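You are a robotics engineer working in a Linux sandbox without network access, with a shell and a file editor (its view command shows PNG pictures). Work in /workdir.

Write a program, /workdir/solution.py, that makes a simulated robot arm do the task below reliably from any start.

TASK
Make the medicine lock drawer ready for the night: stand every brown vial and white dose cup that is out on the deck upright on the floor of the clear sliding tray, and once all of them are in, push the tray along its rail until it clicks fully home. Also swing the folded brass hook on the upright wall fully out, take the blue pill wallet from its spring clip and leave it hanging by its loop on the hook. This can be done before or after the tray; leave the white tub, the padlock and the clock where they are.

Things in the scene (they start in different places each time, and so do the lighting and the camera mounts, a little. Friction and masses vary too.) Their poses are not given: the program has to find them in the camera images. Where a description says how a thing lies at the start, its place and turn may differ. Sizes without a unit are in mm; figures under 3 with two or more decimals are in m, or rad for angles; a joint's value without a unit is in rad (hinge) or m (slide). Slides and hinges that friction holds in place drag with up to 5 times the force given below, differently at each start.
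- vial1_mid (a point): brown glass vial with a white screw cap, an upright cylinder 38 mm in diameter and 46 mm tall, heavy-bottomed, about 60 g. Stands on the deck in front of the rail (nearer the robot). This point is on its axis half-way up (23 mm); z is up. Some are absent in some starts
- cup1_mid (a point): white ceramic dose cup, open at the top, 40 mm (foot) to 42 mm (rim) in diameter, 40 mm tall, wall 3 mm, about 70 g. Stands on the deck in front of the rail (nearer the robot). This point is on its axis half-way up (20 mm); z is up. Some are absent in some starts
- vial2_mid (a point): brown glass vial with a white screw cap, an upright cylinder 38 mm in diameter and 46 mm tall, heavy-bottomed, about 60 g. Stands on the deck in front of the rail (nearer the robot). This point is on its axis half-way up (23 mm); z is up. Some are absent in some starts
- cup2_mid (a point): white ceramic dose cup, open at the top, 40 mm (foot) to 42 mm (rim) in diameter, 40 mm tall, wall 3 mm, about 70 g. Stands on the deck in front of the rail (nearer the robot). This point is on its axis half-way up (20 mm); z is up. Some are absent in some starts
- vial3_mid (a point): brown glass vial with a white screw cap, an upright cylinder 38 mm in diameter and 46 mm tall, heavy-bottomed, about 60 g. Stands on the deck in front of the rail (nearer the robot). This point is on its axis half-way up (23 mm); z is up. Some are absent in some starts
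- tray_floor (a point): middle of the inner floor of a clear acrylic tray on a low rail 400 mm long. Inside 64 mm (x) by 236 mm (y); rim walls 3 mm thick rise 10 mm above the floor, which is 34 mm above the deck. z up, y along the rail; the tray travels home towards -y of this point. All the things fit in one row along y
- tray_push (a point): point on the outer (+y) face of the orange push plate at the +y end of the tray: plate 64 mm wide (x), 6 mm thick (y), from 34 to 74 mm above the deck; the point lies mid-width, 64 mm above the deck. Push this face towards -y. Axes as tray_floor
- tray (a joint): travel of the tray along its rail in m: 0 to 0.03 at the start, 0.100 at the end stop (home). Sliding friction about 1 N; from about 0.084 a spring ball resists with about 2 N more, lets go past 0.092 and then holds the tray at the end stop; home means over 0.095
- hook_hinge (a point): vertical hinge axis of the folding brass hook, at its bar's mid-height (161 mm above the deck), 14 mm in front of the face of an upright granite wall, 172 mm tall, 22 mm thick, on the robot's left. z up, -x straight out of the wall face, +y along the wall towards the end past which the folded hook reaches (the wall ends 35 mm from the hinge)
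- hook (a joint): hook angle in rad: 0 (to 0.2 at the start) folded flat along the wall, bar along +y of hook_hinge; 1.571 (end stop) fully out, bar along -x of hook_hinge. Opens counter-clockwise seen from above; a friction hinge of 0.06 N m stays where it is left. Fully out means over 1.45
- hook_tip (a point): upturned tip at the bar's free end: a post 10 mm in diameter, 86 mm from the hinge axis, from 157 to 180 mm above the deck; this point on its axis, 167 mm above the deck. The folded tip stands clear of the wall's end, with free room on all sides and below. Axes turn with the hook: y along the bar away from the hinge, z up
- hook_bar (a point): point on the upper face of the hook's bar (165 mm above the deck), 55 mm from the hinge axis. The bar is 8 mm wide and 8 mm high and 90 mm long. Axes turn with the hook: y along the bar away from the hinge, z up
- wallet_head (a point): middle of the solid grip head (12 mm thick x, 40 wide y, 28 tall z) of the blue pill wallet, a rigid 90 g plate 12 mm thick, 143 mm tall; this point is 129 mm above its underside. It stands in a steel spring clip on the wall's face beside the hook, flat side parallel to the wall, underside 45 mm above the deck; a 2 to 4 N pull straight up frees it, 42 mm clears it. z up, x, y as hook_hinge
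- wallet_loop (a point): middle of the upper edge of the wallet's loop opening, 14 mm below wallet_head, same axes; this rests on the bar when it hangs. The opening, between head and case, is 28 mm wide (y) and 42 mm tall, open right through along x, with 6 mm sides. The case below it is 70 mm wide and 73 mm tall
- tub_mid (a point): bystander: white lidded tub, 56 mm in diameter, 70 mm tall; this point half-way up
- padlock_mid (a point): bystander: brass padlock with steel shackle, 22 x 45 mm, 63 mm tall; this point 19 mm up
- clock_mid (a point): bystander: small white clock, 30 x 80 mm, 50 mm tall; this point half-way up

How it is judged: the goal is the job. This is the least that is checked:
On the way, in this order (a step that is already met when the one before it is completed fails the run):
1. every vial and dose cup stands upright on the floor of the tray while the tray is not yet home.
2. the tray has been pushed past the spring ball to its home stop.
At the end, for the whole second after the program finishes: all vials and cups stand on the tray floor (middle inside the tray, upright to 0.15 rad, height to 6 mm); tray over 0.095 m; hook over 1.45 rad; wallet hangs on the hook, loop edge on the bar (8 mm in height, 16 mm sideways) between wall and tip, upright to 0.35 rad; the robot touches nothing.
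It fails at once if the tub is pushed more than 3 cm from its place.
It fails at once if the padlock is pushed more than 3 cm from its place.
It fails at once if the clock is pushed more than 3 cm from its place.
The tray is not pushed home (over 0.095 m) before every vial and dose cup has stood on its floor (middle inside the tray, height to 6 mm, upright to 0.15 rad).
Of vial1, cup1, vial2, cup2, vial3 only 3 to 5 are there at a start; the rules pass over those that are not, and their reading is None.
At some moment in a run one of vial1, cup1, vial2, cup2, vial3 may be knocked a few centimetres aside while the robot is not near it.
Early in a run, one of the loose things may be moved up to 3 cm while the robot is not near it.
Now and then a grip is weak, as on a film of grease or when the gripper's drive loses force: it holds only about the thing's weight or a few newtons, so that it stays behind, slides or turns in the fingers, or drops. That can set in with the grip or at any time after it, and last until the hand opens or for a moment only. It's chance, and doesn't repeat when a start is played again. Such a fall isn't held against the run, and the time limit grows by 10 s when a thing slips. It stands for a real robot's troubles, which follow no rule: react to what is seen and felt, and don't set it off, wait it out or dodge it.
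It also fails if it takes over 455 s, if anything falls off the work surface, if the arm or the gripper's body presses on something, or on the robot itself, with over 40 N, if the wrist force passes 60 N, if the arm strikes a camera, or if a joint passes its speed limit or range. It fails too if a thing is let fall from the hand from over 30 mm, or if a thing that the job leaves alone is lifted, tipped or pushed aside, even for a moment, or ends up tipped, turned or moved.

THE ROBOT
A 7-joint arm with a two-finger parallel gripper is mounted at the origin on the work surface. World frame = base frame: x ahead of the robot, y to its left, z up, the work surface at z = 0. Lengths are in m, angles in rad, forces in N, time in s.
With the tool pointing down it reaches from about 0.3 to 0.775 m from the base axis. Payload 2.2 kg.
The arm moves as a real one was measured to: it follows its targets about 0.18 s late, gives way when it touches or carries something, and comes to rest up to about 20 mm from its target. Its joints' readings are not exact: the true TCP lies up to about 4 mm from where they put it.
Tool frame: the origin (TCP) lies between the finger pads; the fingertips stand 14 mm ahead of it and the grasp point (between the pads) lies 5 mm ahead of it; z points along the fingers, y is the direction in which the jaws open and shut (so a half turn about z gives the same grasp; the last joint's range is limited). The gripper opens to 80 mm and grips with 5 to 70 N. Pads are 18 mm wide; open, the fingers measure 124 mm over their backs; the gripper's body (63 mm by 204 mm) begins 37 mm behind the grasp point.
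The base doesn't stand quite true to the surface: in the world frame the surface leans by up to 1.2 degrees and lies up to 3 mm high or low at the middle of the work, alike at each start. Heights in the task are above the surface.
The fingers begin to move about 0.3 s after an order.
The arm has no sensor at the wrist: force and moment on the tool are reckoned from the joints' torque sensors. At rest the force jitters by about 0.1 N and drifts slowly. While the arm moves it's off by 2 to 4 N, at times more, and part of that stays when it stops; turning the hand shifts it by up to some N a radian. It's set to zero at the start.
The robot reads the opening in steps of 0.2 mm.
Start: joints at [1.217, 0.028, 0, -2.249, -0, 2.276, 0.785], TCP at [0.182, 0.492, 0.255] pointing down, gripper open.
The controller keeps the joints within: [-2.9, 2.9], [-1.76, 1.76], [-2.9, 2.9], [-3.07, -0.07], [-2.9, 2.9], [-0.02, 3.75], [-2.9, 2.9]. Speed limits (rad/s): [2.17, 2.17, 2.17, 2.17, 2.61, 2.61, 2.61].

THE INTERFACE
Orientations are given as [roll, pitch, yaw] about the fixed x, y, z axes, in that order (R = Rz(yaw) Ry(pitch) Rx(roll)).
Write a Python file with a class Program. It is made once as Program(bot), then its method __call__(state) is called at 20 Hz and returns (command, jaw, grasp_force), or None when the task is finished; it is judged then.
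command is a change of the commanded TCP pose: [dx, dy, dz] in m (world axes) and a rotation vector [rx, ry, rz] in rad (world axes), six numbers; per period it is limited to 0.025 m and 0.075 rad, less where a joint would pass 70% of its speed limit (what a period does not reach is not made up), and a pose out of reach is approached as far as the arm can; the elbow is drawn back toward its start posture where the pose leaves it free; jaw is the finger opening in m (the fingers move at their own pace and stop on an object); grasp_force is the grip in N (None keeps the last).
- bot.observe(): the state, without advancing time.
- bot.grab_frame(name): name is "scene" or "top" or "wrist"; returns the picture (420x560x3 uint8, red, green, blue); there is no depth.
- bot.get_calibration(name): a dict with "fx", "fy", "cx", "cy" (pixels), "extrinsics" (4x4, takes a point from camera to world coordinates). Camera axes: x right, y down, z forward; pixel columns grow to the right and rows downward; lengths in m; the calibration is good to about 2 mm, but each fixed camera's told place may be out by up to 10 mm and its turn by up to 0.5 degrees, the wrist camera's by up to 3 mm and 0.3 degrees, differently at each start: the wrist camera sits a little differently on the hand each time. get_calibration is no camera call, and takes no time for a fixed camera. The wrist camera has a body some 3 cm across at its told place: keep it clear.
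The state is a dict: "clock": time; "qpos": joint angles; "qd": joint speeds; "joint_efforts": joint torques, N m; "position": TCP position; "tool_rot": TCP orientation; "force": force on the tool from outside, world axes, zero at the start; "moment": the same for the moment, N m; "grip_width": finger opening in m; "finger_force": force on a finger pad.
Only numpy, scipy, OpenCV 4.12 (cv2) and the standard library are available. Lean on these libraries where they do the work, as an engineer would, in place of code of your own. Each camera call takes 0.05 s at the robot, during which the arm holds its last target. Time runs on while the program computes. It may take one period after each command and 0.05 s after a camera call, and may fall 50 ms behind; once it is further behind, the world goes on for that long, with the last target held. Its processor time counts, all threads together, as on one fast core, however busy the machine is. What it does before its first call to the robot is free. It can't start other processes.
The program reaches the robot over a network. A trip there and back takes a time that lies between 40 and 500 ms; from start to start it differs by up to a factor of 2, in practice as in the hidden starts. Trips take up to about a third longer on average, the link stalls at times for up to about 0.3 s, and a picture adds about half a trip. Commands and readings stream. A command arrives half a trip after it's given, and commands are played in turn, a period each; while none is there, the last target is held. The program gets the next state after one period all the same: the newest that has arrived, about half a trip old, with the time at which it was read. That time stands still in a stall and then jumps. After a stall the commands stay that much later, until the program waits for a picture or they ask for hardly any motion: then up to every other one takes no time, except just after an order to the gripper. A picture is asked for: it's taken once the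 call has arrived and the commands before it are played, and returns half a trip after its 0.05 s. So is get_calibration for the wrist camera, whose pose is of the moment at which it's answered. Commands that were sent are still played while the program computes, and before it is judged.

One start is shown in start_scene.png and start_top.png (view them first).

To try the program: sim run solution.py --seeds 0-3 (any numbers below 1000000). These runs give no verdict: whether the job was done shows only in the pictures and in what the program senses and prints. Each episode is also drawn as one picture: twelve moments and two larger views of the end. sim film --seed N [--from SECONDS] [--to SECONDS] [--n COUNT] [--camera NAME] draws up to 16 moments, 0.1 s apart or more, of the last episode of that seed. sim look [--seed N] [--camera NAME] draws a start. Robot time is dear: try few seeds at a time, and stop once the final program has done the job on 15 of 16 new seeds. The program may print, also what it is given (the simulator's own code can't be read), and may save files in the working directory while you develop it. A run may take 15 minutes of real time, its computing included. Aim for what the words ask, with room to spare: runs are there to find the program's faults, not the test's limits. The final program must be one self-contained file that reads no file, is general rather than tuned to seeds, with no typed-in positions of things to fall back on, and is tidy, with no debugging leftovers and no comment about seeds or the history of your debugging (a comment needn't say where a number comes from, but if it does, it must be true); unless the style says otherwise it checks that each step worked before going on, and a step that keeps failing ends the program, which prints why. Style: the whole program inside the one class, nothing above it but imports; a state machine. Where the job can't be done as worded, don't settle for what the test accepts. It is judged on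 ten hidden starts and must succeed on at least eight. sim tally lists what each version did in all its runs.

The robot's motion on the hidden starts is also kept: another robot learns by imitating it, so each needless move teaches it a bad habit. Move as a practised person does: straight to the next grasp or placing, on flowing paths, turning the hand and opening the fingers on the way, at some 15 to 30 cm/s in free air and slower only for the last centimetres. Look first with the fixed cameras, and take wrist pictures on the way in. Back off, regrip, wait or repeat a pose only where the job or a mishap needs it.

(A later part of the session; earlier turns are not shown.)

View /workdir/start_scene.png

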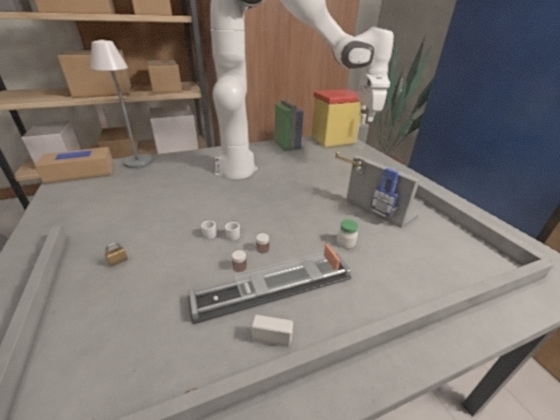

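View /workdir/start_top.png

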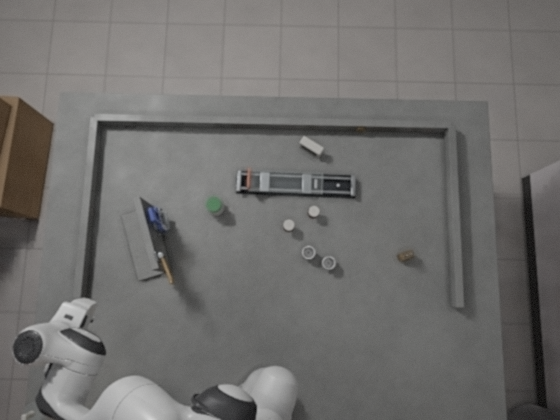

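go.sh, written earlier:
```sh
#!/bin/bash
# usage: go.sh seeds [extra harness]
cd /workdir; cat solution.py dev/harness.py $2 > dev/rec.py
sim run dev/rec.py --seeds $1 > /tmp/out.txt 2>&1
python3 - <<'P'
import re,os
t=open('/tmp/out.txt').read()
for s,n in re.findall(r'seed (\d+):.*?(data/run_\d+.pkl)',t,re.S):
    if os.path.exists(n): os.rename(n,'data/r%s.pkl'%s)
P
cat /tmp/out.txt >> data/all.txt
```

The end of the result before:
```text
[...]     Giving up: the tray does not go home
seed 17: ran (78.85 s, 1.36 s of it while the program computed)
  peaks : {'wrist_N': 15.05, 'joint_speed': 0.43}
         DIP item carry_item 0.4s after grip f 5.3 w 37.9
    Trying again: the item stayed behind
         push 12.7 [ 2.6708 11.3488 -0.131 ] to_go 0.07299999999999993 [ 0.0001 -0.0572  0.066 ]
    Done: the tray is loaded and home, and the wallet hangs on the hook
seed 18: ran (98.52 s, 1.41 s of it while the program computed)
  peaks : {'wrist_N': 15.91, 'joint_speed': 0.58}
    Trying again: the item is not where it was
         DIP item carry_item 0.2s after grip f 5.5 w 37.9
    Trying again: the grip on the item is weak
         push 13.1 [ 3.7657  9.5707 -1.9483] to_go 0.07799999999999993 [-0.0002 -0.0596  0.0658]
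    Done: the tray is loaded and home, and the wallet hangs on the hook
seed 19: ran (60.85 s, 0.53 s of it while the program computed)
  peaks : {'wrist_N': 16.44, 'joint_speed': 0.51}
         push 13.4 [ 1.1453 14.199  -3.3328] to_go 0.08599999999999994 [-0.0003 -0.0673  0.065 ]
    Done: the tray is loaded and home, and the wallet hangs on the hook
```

```bash
cd /workdir && wc -l solution.py && sed -n 1,640p solution.py
```

```bash
cd /workdir && sed -n 640,1300p solution.py
```

```bash
cd /workdir && cat dev/go.sh dev/harness.py dev/sum.py dev/idrop.py dev/wdrop.py; sim tally
```

```text
1249 solution.py
import itertools
from types import SimpleNamespace

import cv2
import numpy as np
from scipy import ndimage
from scipy.spatial.transform import Rotation


class Program:
    """Loads the vials and cups, pushes the tray home, opens the hook, hangs the wallet.

    A state machine. Each state is a generator method that yields once per control
    period and returns the name of the next state, or None to end the program.
    The top camera gives the layout; a wrist picture on the way in refines each target.

    The tray's frame lies on the deck under the push plate, with home towards -y.
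    The wall's frame lies on the deck under the hinge, with -x out of the wall's face.
    """

    DT = 0.05
    FAST, SLOW, GENTLE = 0.30, 0.16, 0.045  # top speeds: in free air, near things, touching down
    TURN_RATE = 1.1
    RAMP = 0.6  # seconds to reach the top speed
    MAX_TRIES = 4
    UP = np.array([0.0, 0.0, 1.0])

    # The arm: link parameters (a, d, alpha), stiffness, and the torques lost to friction and sag.
    LINKS = ((0, 0.333, 0), (0, 0, -np.pi / 2), (0, 0.316, np.pi / 2), (0.0825, 0, np.pi / 2),
             (-0.0825, 0.384, -np.pi / 2), (0, 0, np.pi / 2), (0.088, 0, np.pi / 2))
    TOOL_LENGTH = 0.2056
    START_JOINTS = np.array([1.217, 0.028, 0.0, -2.249, 0.0, 2.276, 0.785])
    JOINT_SPEEDS = np.array([2.17, 2.17, 2.17, 2.17, 2.61, 2.61, 2.61])
    JOINT_STIFFNESS = np.diag([40.0, 30, 50, 25, 35, 25, 10])
    TOOL_STIFFNESS = np.diag([400.0, 400, 400, 15, 15, 15])
    FRICTION = np.array([0.28, 0.80, 0.28, 0.95, 0.40, 0.55, 0.45])
    SAG = np.array([0.0, -1.9, 0.0, 1.33, 0.0, 0.08, 0.0])

    # The hand.
    OPEN = 0.062
    GRIP_FORCE = 30.0
    PADS_IN_CAMERA = np.array([0.0143, 0.0380, 0.1185])  # midway between the open pads
    FINGER_ROW = 345  # the fingers show below this row of the wrist picture

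    # The things. `grip` is the TCP's height above the foot; `circles` are the edges
    # that show from above, as (radius, depth below the top).
    KINDS = {"vial": SimpleNamespace(radius=0.019, height=0.046, grip=0.037,
                                     circles=((0.0173, 0), (0.0173, 0.011), (0.0187, 0.046))),
             "cup": SimpleNamespace(radius=0.021, height=0.040, grip=0.033, circles=((0.0207, 0), (0.0179, 0)))}
    HOVER = 0.135  # TCP above an item's foot for the picture before a pick
    CARRY = 0.094  # a carried item's foot above the deck
    TRAY_FLOOR, TRAY_LENGTH = 0.034, 0.236
    PLATE_TO_FLOOR = 0.006  # from the plate's middle to the start of the tray's floor
    BALL_AT_HOME = 0.211  # from the plate to the spring ball when the tray is home
    BAR_TOP, TIP_RADIUS = 0.165, 0.086
    CLIP_FROM_HINGE = np.array([-0.0085, -0.124, 0.174])  # the wallet's head in its clip
    HEAD_TO_LOOP = 0.014
    LOOP_LIFT = 0.026  # the loop's edge above the bar while it passes the tip

    class Item:
        """A vial or a cup, and the middle of its underside."""

        def __init__(self, kind, foot):
            self.kind, self.foot = kind, foot

    def __init__(self, bot):
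        cv2.setNumThreads(1)
        self.bot = bot
        self.now = None
        self.tries = {}

        self.joints = self.START_JOINTS.copy()
        self.goal, self.goal_rot, _ = self.kinematics(self.joints)
        self.sent, self.sent_rot = self.goal, self.goal_rot
        self.legs = []
        self.drag = np.zeros(7)  # how far each joint's friction is taken up, -1 to 1
        self.sag = self.SAG.copy()
        self.jaw = 0.08
        self.held = None

        self.lens = self.mount = None
        self.items, self.loaded, self.bystanders = [], [], []
        self.item = self.lying = self.tray = self.wall = self.wallet = None
        self.row_searched = False  # the row has been seen from high up since the last item went in
        self.hook_angle = 0.0

        self.state = self.steps = None
        self.enter("survey")

    def __call__(self, state):
        self.now = state
        if self.held:
            self.watch_grip()
        while self.state:
            try:
                next(self.steps)
                return self.servo(), self.jaw, self.GRIP_FORCE
            except StopIteration as end:
                self.enter(end.value)
        return None

    def enter(self, name):
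        self.state = name
        self.steps = getattr(self, name)() if name else None

    def retry(self, problem, state):
        """The state that mends a problem, or None once it has come up too often."""
        key = problem, len(self.items)
        self.tries[key] = self.tries.get(key, 0) + 1
        if self.tries[key] > self.MAX_TRIES:
            return self.give_up(problem)
        print(f"Trying again: {problem}")
        return state

    @staticmethod
    def give_up(problem):
        print(f"Giving up: {problem}")

    def watch_grip(self):
        """Breaks off the present state if the held thing is gone, or loose before it is lifted."""
        held = self.held
        tcp, _ = self.pose()
        gone = self.now["grip_width"] < held.width - 0.008
        loose = self.now["finger_force"] < 0.5 * self.GRIP_FORCE
        unlifted = np.linalg.norm(self.reference()[0] - held.taken_at) < 0.022
        if not (gone or loose and unlifted):
            return
        self.goal, self.goal_rot = self.reference()
        self.legs, self.held, self.jaw = [], None, self.OPEN
        if not gone:
            self.enter(self.retry(f"the grip on the {held.name} is weak", held.grasp_state))
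        elif np.linalg.norm((tcp - held.taken_at)[:2]) < 0.012 and tcp[2] < held.taken_at[2] + 0.055:
            self.enter(self.retry(f"the {held.name} stayed behind", held.approach_state))
        else:
            if held.name == "item":
                self.item.foot = np.r_[tcp[:2], self.tray.origin[2]]
            self.enter(self.retry(f"the {held.name} fell", f"search_{held.name}"))

    # --------------------------------------------------------- states: the tray

    def survey(self):
        """Finds everything in the top picture and calibrates the wrist camera."""
        view = self.fixed_view("top")
        self.tray, self.wall = self.find_tray(view), self.find_wall(view)
        if self.tray and self.wall:
            self.bystanders = self.find_bystanders(view)
            self.items = self.find_items(view)
        if not self.items:
            yield
            return self.retry("the tray, the wall or the items are not in the top picture", "survey")
        self.calibrate_wrist()
        return self.next_job()

    def approach_item(self):
        """Goes above the item and measures it with the wrist camera."""
        item = self.item
        self.jaw = self.OPEN
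        yield from self.rise(item.foot[2] + self.HOVER)
        yield from self.travel(item.foot + self.HOVER * self.UP, self.down(self.plan_grasp(item).yaw))
        view = yield from self.look()
        pending = [other for other in self.items if abs(other.foot[2] - item.foot[2]) < 0.02]
        tops = self.find_tops(view, item.foot, 0.13, 0.13)
        seen = self.match(pending + self.loaded * self.in_tray(item.foot), tops, 0.12, 0.028)
        if item not in seen:
            return self.retry("the item is not where it was", "search_item")
        return "grasp_item"

    def grasp_item(self):
        """Comes down round the item and grips it above its middle."""
        item = self.item
        plan = self.plan_grasp(item)
        if plan.room < -0.006:
            return self.give_up("there is no room for the hand round the item")
        if not (yield from self.grasp(plan.tcp, self.down(plan.yaw), 2 * self.KINDS[item.kind].radius)):
            return self.retry("the fingers missed the item", "approach_item")
        self.hold("item", item.foot, 0.65, "grasp_item", "approach_item")
        return "carry_item"

    def carry_item(self):
        """Carries the item over its place and measures the plate or its neighbour from there."""
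        rot = self.down(self.tray.turn + np.pi / 2)
        _, entry = self.next_place()
        over = entry + (self.CARRY - self.TRAY_FLOOR) * self.UP - rot.apply(self.held.point)
        yield from self.rise(over[2])
        yield from self.go(over, rot)
        view = yield from self.look()
        if not self.loaded:
            if not self.measure_plate(view):
                return self.retry("the plate is not in the wrist picture", "carry_item")
        elif not (self.loaded[-1] in self.update_row(view) or self.row_searched) or self.spare_room() < 0:
            return self.retry("the row has been disturbed", "return_item")
        return "place_item"

    def place_item(self):
        """Lowers the item clear of its neighbour, closes the gap on the way, and lets go."""
        rot = self.down(self.tray.turn + np.pi / 2)
        place, entry = self.next_place()
        in_hand = rot.apply(self.held.point)
        yield from self.descend(entry - in_hand + 0.011 * self.UP, rot, lead=0.35)
        yield from self.go(place - in_hand - 0.003 * self.UP, speed=self.GENTLE)
        yield from self.arrive()
        tcp, rot = self.pose()
        foot = tcp + rot.apply(self.held.point)
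        if foot[2] > place[2] + 0.025:
            return self.retry("the item met something above the tray's floor", "return_item")
        yield from self.release()
        self.item.foot = np.r_[foot[:2], place[2]]
        self.items.remove(self.item)
        self.loaded.append(self.item)
        self.row_searched = False
        return self.next_job()

    def check_row(self):
        """On the way to the plate, checks that every item stands in the tray."""
        length = -self.local(self.tray, self.loaded[-1].foot)[1]
        over = self.world(self.tray, [0, -0.085, max(0.05 + 0.9 * length, 0.15)])
        yield from self.rise(over[2])
        yield from self.go(over, self.down(self.tray.turn + np.pi / 2))
        seen = self.update_row((yield from self.look()))
        for item in self.loaded:
            if item not in seen:
                self.item = item
                return self.retry("an item does not stand where it was put", "search_item")
        return "push_tray"

    def push_tray(self):
        """Pushes the plate with the shut fingers until the end stop is felt."""
        self.jaw = 0.0
        touch, height = 0.012, 0.068  # the TCP's y and z when the fingers touch the plate
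        back = self.turned([0, 1, 0], self.tray.turn)
        start = self.world(self.tray, [0, touch + 0.016, height])
        things = self.obstacles()
        yaw = max((self.tray.turn + np.pi / 2, self.tray.turn - np.pi / 2),
                  key=lambda yaw: min(self.clearance(start, yaw, things, fingers=False), 0.010))
        yield from self.go(np.r_[start[:2], max(self.goal[2] - 0.06, 0.125)], self.down(yaw), lead=0.4)
        yield from self.go(start, lead=0.15)
        target = self.world(self.tray, [0, touch - self.tray.to_go - 0.021, height])
        for _ in range(self.MAX_TRIES):
            yield from self.go(target, speed=self.SLOW)
            yield from self.arrive()
            tcp, _ = self.pose()
            pushed = touch - self.local(self.tray, tcp)[1]
            if self.push_force(-back) > 9.0 and pushed > self.tray.to_go - 0.008:
                self.tray.origin = self.tray.origin - pushed * back
                for item in self.loaded:
                    item.foot = item.foot - pushed * back
                yield from self.go(tcp + 0.012 * back, speed=self.SLOW, lead=0.25)
                return "approach_hook"
            target = target - 0.007 * back
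        return self.give_up("the tray does not go home")

    # ------------------------------------------------ states: mishaps with items

    def return_item(self):
        """Puts the held item back where it stood, so that the row can be looked at."""
        spot = self.held.taken_at
        yield from self.rise(self.item.foot[2] + self.HOVER)
        yield from self.go(np.r_[spot[:2], self.goal[2]], self.held.taken_rot, lead=0.2)
        yield from self.set_down(spot)
        self.item = self.loaded[-1] if self.loaded else self.item
        return "search_item"

    def search_item(self):
        """Looks from high up for an item that has moved or fallen."""
        item = self.item
        self.jaw = self.OPEN
        deck = np.r_[item.foot[:2], self.tray.origin[2]]
        for height, inwards in ((0.28, 0.0), (0.42, 0.14)):
            over = np.r_[deck[:2] + [-inwards, 0.02], height]
            over[:2] *= np.clip(np.hypot(*over[:2]), 0.36, 0.66) / np.hypot(*over[:2])
            yield from self.rise(height)
            yield from self.go(over, self.down(np.pi / 2))
            view = yield from self.look()
            middle, reach = np.r_[over[:2], deck[2]], 0.65 * height
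            tops = self.find_row(view) + [top for top in self.find_tops(view, middle, reach, reach)
                                          if abs(self.local(self.tray, top.foot)[0]) > 0.05]
            seen = self.match(self.items + self.loaded, tops, 0.4, faint_reach=0.0)
            if item not in seen:
                self.lying = self.find_lying(view, middle, reach)
                if self.lying:
                    return "approach_lying"
                # What is left is an item that leans on the tray's rim; gripping it sets it straight.
                if not self.match([item], [top for top in self.find_row(view) if top.score > 0.7], 0.05, 0.05):
                    continue
                self.unload(item)
            self.sort_row()
            self.row_searched = all(other in seen for other in self.loaded)
            return self.next_job()
        return self.give_up("an item is nowhere to be seen")

    def approach_lying(self):
        """Goes above an item that lies on its side and measures it."""
        self.unload(self.item)
        self.jaw = self.OPEN
        over = self.lying.middle + self.HOVER * self.UP
        yield from self.rise(over[2])
        yield from self.travel(over, self.down(self.plan_lying_grasp().yaw))
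        self.item.foot = self.lying.middle - 0.02 * self.UP
        found = self.find_lying((yield from self.look()), self.item.foot, 0.07)
        if not found:
            return self.retry("the lying item is not where it was", "search_item")
        if self.item.kind == "cup" and np.cos(found.yaw - self.lying.yaw) < 0:
            found.yaw += np.pi
        self.lying = found
        return "grasp_lying"

    def grasp_lying(self):
        """Grips the lying item, with its top end towards the camera if there is room for that."""
        plan = self.plan_lying_grasp()
        if plan.room < -0.008:
            return self.give_up("there is no room for the hand round the lying item")
        if not (yield from self.grasp(plan.tcp, self.down(plan.yaw), plan.width)):
            return self.retry("the fingers missed the lying item", "search_item")
        self.hold("item", self.lying.middle, 0.65, "grasp_lying", "approach_lying")
        yield from self.go(np.r_[self.goal[:2], 0.15], lead=0.2)
< truncated lines 317-357 >
...)):
            return self.retry("the hook or the wallet is not in the wrist picture", "approach_hook")
        return "swing_hook"

    def swing_hook(self):
        """Sweeps the bar round to its stop with a corner of the shut fingers."""
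        self.jaw = 0.0
        corner = np.array([0.009, 0.016, 0.0])  # from that corner to the TCP
        angles = np.linspace(self.hook_angle - 0.28, np.pi / 2 + 0.16, 30)
        radii = np.interp(angles, [0, np.pi / 2], [0.052, 0.072])
        arc = np.c_[-radii * np.sin(angles), radii * np.cos(angles.clip(0)), np.full(30, 0.166)]
        arc = self.world(self.wall, arc + corner)
        yield from self.go(np.r_[arc[0, :2], max(self.goal[2] - 0.04, 0.23)], self.down(self.wall.turn), lead=0.4)
        yield from self.go(arc[0], lead=0.1)
        yield from self.go(arc[-1], speed=0.75 * self.SLOW, via=arc[:-1])
        yield from self.wait(0.2)
        yield from self.go(self.world(self.wall, [-0.06, 0.030, 0.18]), lead=0.25)
        self.hook_angle = np.pi / 2
        return "approach_wallet"

    def approach_wallet(self):
        """On the way to the wallet, checks the hook and measures both again."""
        over = self.world(self.wall, [-0.04, -0.075, 0.275])
        yield from self.rise(over[2])
        self.jaw = self.OPEN
        yield from self.go(over, self.down(self.wall.turn))
        if not self.measure_wall((yield from self.look())):
            return self.retry("the wallet is not in its clip", "search_wallet")
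        if self.hook_angle < 1.50:
            return self.retry("the hook is not fully out", "swing_hook")
        return "grasp_wallet"

    def grasp_wallet(self):
        """Grips the head across its width, which centres the loop, and pulls it out of the clip."""
        if not (yield from self.grasp(self.wallet + 0.004 * self.UP, self.down(self.wall.turn), 0.040)):
            return self.retry("the fingers missed the wallet", "approach_wallet")
        self.hold("wallet", self.wallet, 0.9, "grasp_wallet", "approach_wallet")
        yield from self.go(self.goal + 0.066 * self.UP, speed=self.SLOW, lead=0.2)
        out = self.local(self.wall, self.goal)
        yield from self.go(self.world(self.wall, [-0.122, *out[1:]]), lead=0.4)
        return "line_up_wallet"

    def line_up_wallet(self):
        """Brings the loop in front of the tip and sees how the wallet sits in the fingers."""
        rot = self.down(self.wall.turn)
        yield from self.go(self.loop_to_tcp(0.122, self.LOOP_LIFT, rot), rot)
        if not self.measure_held_wallet((yield from self.look())):
            return self.retry("the tip or the held wallet is not in the wrist picture", "line_up_wallet")
        return "hang_wallet"

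    def hang_wallet(self):
        """Passes the loop over the tip, lowers it onto the bar and lets go."""
        rot = self.down(self.wall.turn)
        front = self.loop_to_tcp(0.122, self.LOOP_LIFT, rot)
        yield from self.go(front, rot, speed=self.SLOW, lead=0.25)
        if not (yield from self.thread(0.050, rot)):
            yield from self.go(front, speed=self.SLOW)
            return self.retry("the loop caught on the hook", "line_up_wallet")
        return "check_wallet"

    def check_wallet(self):
        """Lifts the hand clear and checks that the wallet hangs on the opened hook."""
        self.jaw = self.OPEN
        over = self.world(self.wall, [-0.05, 0, 0.265])
        yield from self.rise(over[2])
        yield from self.go(over, self.down(self.wall.turn))
        if not self.sees_wallet_hanging((yield from self.look())):
            return self.retry("the wallet does not hang on the hook", "search_wallet")
        if self.hook_angle < 1.48:
            return self.retry("the hook has been pushed back", "swing_hook")
        print("Done: the tray is loaded and home, and the wallet hangs on the hook")
        return None

    def search_wallet(self):
        yield from self.rise(0.34)
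        yield from self.go(self.world(self.wall, [-0.10, -0.04, 0.34]), self.down(self.wall.turn))
        view = yield from self.look()
        return self.give_up("the wallet is lost")

    # ----------------------------------------------------------------- planning

    @staticmethod
    def turned(points, angle):
        """Points turned about z."""
        c, s = np.cos(angle), np.sin(angle)
        return np.einsum("ij,...j->...i", [[c, -s, 0], [s, c, 0], [0, 0, 1]], points)

    def world(self, frame, points):
        return frame.origin + self.turned(points, frame.turn)

    def local(self, frame, points):
        return self.turned(points - frame.origin, -frame.turn)

    @staticmethod
    def down(yaw):
        """The hand pointing down, with the camera's side towards `yaw`."""
        return Rotation.from_euler("xyz", [np.pi, 0, yaw])

    def reachable(self, yaw, tcp):
        """The nearest yaw that the last joint can reach at a place."""
        middle = np.pi / 4 + np.arctan2(tcp[1], tcp[0])
        return middle + np.clip((yaw - middle + np.pi) % (2 * np.pi) - np.pi, -2.75, 2.75)

    def next_job(self):
        """Chooses the next item: those to be moved up in the tray, then the free ones nearest the rail."""
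        if not self.items:
            return "push_tray" if self.row_searched else "check_row"

        def order(item):
            x, y, _ = self.local(self.tray, item.foot)
            return (0, -y) if self.in_tray(item.foot) else (1 + (self.plan_grasp(item).room < 0.008), abs(x))

        self.item = min(self.items, key=order)
        return "approach_item"

    def in_tray(self, foot):
        x, y, z = self.local(self.tray, foot)
        return bool(abs(x) < 0.022 and -self.TRAY_LENGTH < y < 0 and abs(z - self.TRAY_FLOOR) < 0.014)

    def row_end(self):
        """The y in the tray's frame at which the free floor begins."""
        return min((self.local(self.tray, item.foot)[1] - self.KINDS[item.kind].radius for item in self.loaded),
                   default=-self.PLATE_TO_FLOOR)

    def spare_room(self):
        """The floor left over if the items still to come were put in with the least gaps."""
        free = self.row_end() + self.PLATE_TO_FLOOR + self.TRAY_LENGTH
        return free - sum(2 * self.KINDS[item.kind].radius + 0.003 for item in self.items)

    def unload(self, item):
        if item in self.loaded:
            self.loaded.remove(item)
            self.items.append(item)

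    def sort_row(self):
        """Keeps as loaded the items that are still in the tray and leave room for the rest."""
        for item in [item for item in self.loaded if not self.in_tray(item.foot)]:
            self.unload(item)
        self.loaded.sort(key=lambda item: -self.local(self.tray, item.foot)[1])
        while self.items and self.loaded and self.spare_room() < 0.002:
            self.unload(self.loaded[-1])

    def next_place(self):
        """Where the held item's foot goes in the row, and where it enters the tray."""
        spare = self.spare_room()
        gap = np.clip(0.003 + (spare - 0.006) / (len(self.items) + 2), 0.001, 0.012)
        entry = np.clip(spare, gap, max(gap, 0.010))
        middle = self.row_end() - self.KINDS[self.item.kind].radius
        return self.world(self.tray, [[0, middle - gap, self.TRAY_FLOOR], [0, middle - entry, self.TRAY_FLOOR]])

    def loop_to_tcp(self, radius, lift, rot):
        """The TCP that holds the loop's edge `lift` above the bar, `radius` from the hinge."""
        bar = self.turned([0, radius, self.BAR_TOP + lift], self.hook_angle)
        return self.world(self.wall, bar) - rot.apply(self.held.point + self.HEAD_TO_LOOP * self.held.downwards)

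    def obstacles(self, skip=None):
        """Everything around as upright cylinders, in rows of x, y, radius, top."""
        rows = list(self.bystanders)
        for item in self.items + self.loaded:
            if item is not skip:
                kind = self.KINDS[item.kind]
                rows.append([*item.foot[:2], kind.radius, item.foot[2] + kind.height])
        rail = [(self.tray, 0, y, 0.038, 0.044) for y in np.arange(-0.34, 0.02, 0.02)]
        plate = [(self.tray, x, 0, 0.008, 0.074) for x in (-0.026, 0, 0.026)]
        wall = [(self.wall, 0.01, y, 0.032, 0.19) for y in np.arange(-0.18, 0.09, 0.02)]
        for frame, x, y, radius, top in rail + plate + wall:
            rows.append([*self.world(frame, [x, y, 0])[:2], radius, frame.origin[2] + top])
        return np.array(rows)

    def clearance(self, tcp, yaw, things, fingers=True):
        """The least gap between the things and the hand, which points down."""
        # Body, camera and fingers in the tool frame: middle x, y, half size x, y, underside above the TCP.
        parts = [(0, 0, 0.032, 0.102, 0.032), (0.084, -0.015, 0.022, 0.030, 0.055)]
        if fingers:
            parts.append((0, 0, 0.011, self.OPEN / 2 + 0.020, -0.014))
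        x = (things[:, :2] - tcp[:2]) @ [np.cos(yaw), np.sin(yaw)]
        y = (things[:, :2] - tcp[:2]) @ [np.sin(yaw), -np.cos(yaw)]
        gaps = []
        for mid_x, mid_y, half_x, half_y, bottom in parts:
            beside = np.hypot(np.maximum(abs(x - mid_x) - half_x, 0), np.maximum(abs(y - mid_y) - half_y, 0))
            gaps.append(np.maximum(beside - things[:, 2], tcp[2] + bottom - things[:, 3]).min())
        return min(gaps)

    def plan_grasp(self, item):
        """The TCP and yaw, as near the tray's as may be, that leave room round the hand; and that room."""
        things = self.obstacles(item)
        options = []
        for higher, turn in itertools.product((0.0, 0.008), np.radians(np.arange(-170, 100, 10))):
            tcp = item.foot + (self.KINDS[item.kind].grip + higher) * self.UP
            yaw = self.reachable(self.tray.turn + np.pi / 2 + turn, tcp)
            room = self.clearance(tcp, yaw, things)
            merit = min(room, 0.015) + 2 * min(room, 0.004) - 0.003 * abs(turn) - 1.2 * higher
            options.append(SimpleNamespace(tcp=tcp, yaw=yaw, room=room, merit=merit))
        return max(options, key=lambda option: option.merit)

    def plan_lying_grasp(self):
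        """The same for the lying item; the `direct` grasp is the one from which it can be stood up."""
        kind, things = self.KINDS[self.item.kind], self.obstacles(self.item)
        tcp = self.lying.middle + 0.008 * self.UP
        options = []
        for quarters in range(4):
            yaw = self.reachable(self.lying.yaw + quarters * np.pi / 2, tcp)
            options.append(SimpleNamespace(tcp=tcp, yaw=yaw, room=self.clearance(tcp, yaw, things), direct=quarters == 0,
                                           width=kind.height if quarters % 2 else 2 * kind.radius))
        return max(options, key=lambda option: min(option.room, 0.004) + 0.003 * option.direct)

    def free_spot(self):
        """A place on the deck with room for the hand to lean low over its -y side."""
        things = self.obstacles(self.item)
        spots = self.grid([0.44, 0, self.tray.origin[2]], 0.10, 0.24, 0.02).reshape(-1, 3)
        room = np.min([np.linalg.norm(spots[:, None, :2] - [0, behind] - things[:, :2], axis=2) - things[:, 2]
                       for behind in (0.0, 0.08, 0.16)], axis=(0, 2))
        return spots[np.argmax(room.clip(max=0.125) - 0.02 * np.linalg.norm(spots - self.goal, axis=1))]

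    # ------------------------------------------------------------------- motion

    def go(self, position, rot=None, speed=FAST, lead=0.0, via=None):
        """Starts a smooth leg and returns `lead` seconds before its end.

        Legs that overlap in time add up, which rounds the corners between them.
        """
        leg = self.add_leg(position, rot, speed, via)
        while leg.duration - leg.time > lead:
            yield

    def add_leg(self, position, rot=None, speed=FAST, via=None):
        rot = self.goal_rot if rot is None else rot
        path = np.vstack([self.goal if via is None else via, position]) - position
        length = np.linalg.norm(np.diff(path, axis=0), axis=1).sum()

        # The turn is split into a tilt and a spin, which goes the way that the last joint allows.
        yaws = [self.reachable(np.arctan2(*end.apply([0, 1, 0])[1::-1]) + np.pi / 2, place)
                for end, place in ((self.goal_rot, self.goal), (rot, position))]
        spin = (yaws[0] - yaws[1]) * self.UP
        tilt = (Rotation.from_rotvec(-spin) * self.goal_rot * rot.inv()).as_rotvec()

        cruise = max(length / speed, np.linalg.norm(spin + tilt) / self.TURN_RATE)
        duration = max(cruise + min(cruise, self.RAMP), 2.3 * np.sqrt(length), 0.3)
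        leg = SimpleNamespace(path=path, spin=spin, tilt=tilt, duration=duration, time=0.0)
        self.legs.append(leg)
        self.goal, self.goal_rot = np.array(position), rot
        return leg

    def rise(self, height):
        """Starts straight up; returns once the fingers are high enough to move sideways."""
        start = self.goal[2]
        if height > start + 0.002:
            self.add_leg(np.r_[self.goal[:2], height])
            while self.reference()[0][2] < start + min(0.042, 0.6 * (height - start)):
                yield

    def travel(self, position, rot):
        """Crosses at the present height and comes down as soon as the way is clear."""
        start = self.goal
        things, yaw = self.obstacles(self.item), rot.as_euler("xyz")[2]
        blocked = [share for share in np.linspace(0, 1, 21) if self.clearance(
            np.r_[(start + share * (position - start))[:2], position[2]], yaw, things) < 0.025]
        if blocked and start[2] > position[2] + 0.01:
            leg = self.add_leg(np.r_[position[:2], start[2]], rot)
            while self.progress(leg) < blocked[-1] - 0.05:
                yield
            pace = (start[2] - position[2]) / max(leg.duration - leg.time - self.RAMP, 0.1)
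            yield from self.go(position, speed=min(pace, self.FAST))
        else:
            yield from self.go(position, rot)

    def descend(self, position, rot, lead=0.0):
        """Lines up over a target while coming down on it."""
        yield from self.go(np.r_[position[:2], self.goal[2]], rot, lead=0.35)
        yield from self.go(position, speed=0.7 * self.FAST, lead=lead)

    def grasp(self, position, rot, width):
        """Comes down and shuts the fingers; opens them again unless they stop at `width`."""
        yield from self.descend(position, rot)
        for tick in range(60):
            self.jaw = 0.0 if self.jaw == 0 or self.now["grip_width"] > width + 0.006 else self.OPEN
            yield
            if self.jaw == 0 and (self.now["finger_force"] > 0.8 * self.GRIP_FORCE
                                  or self.now["grip_width"] < width - 0.006):
                break
        if abs(self.now["grip_width"] - width) < 0.005 and self.now["position"][2] < position[2] + 0.008:
            self.rebase()
            return True
        yield from self.release()
        return False
```

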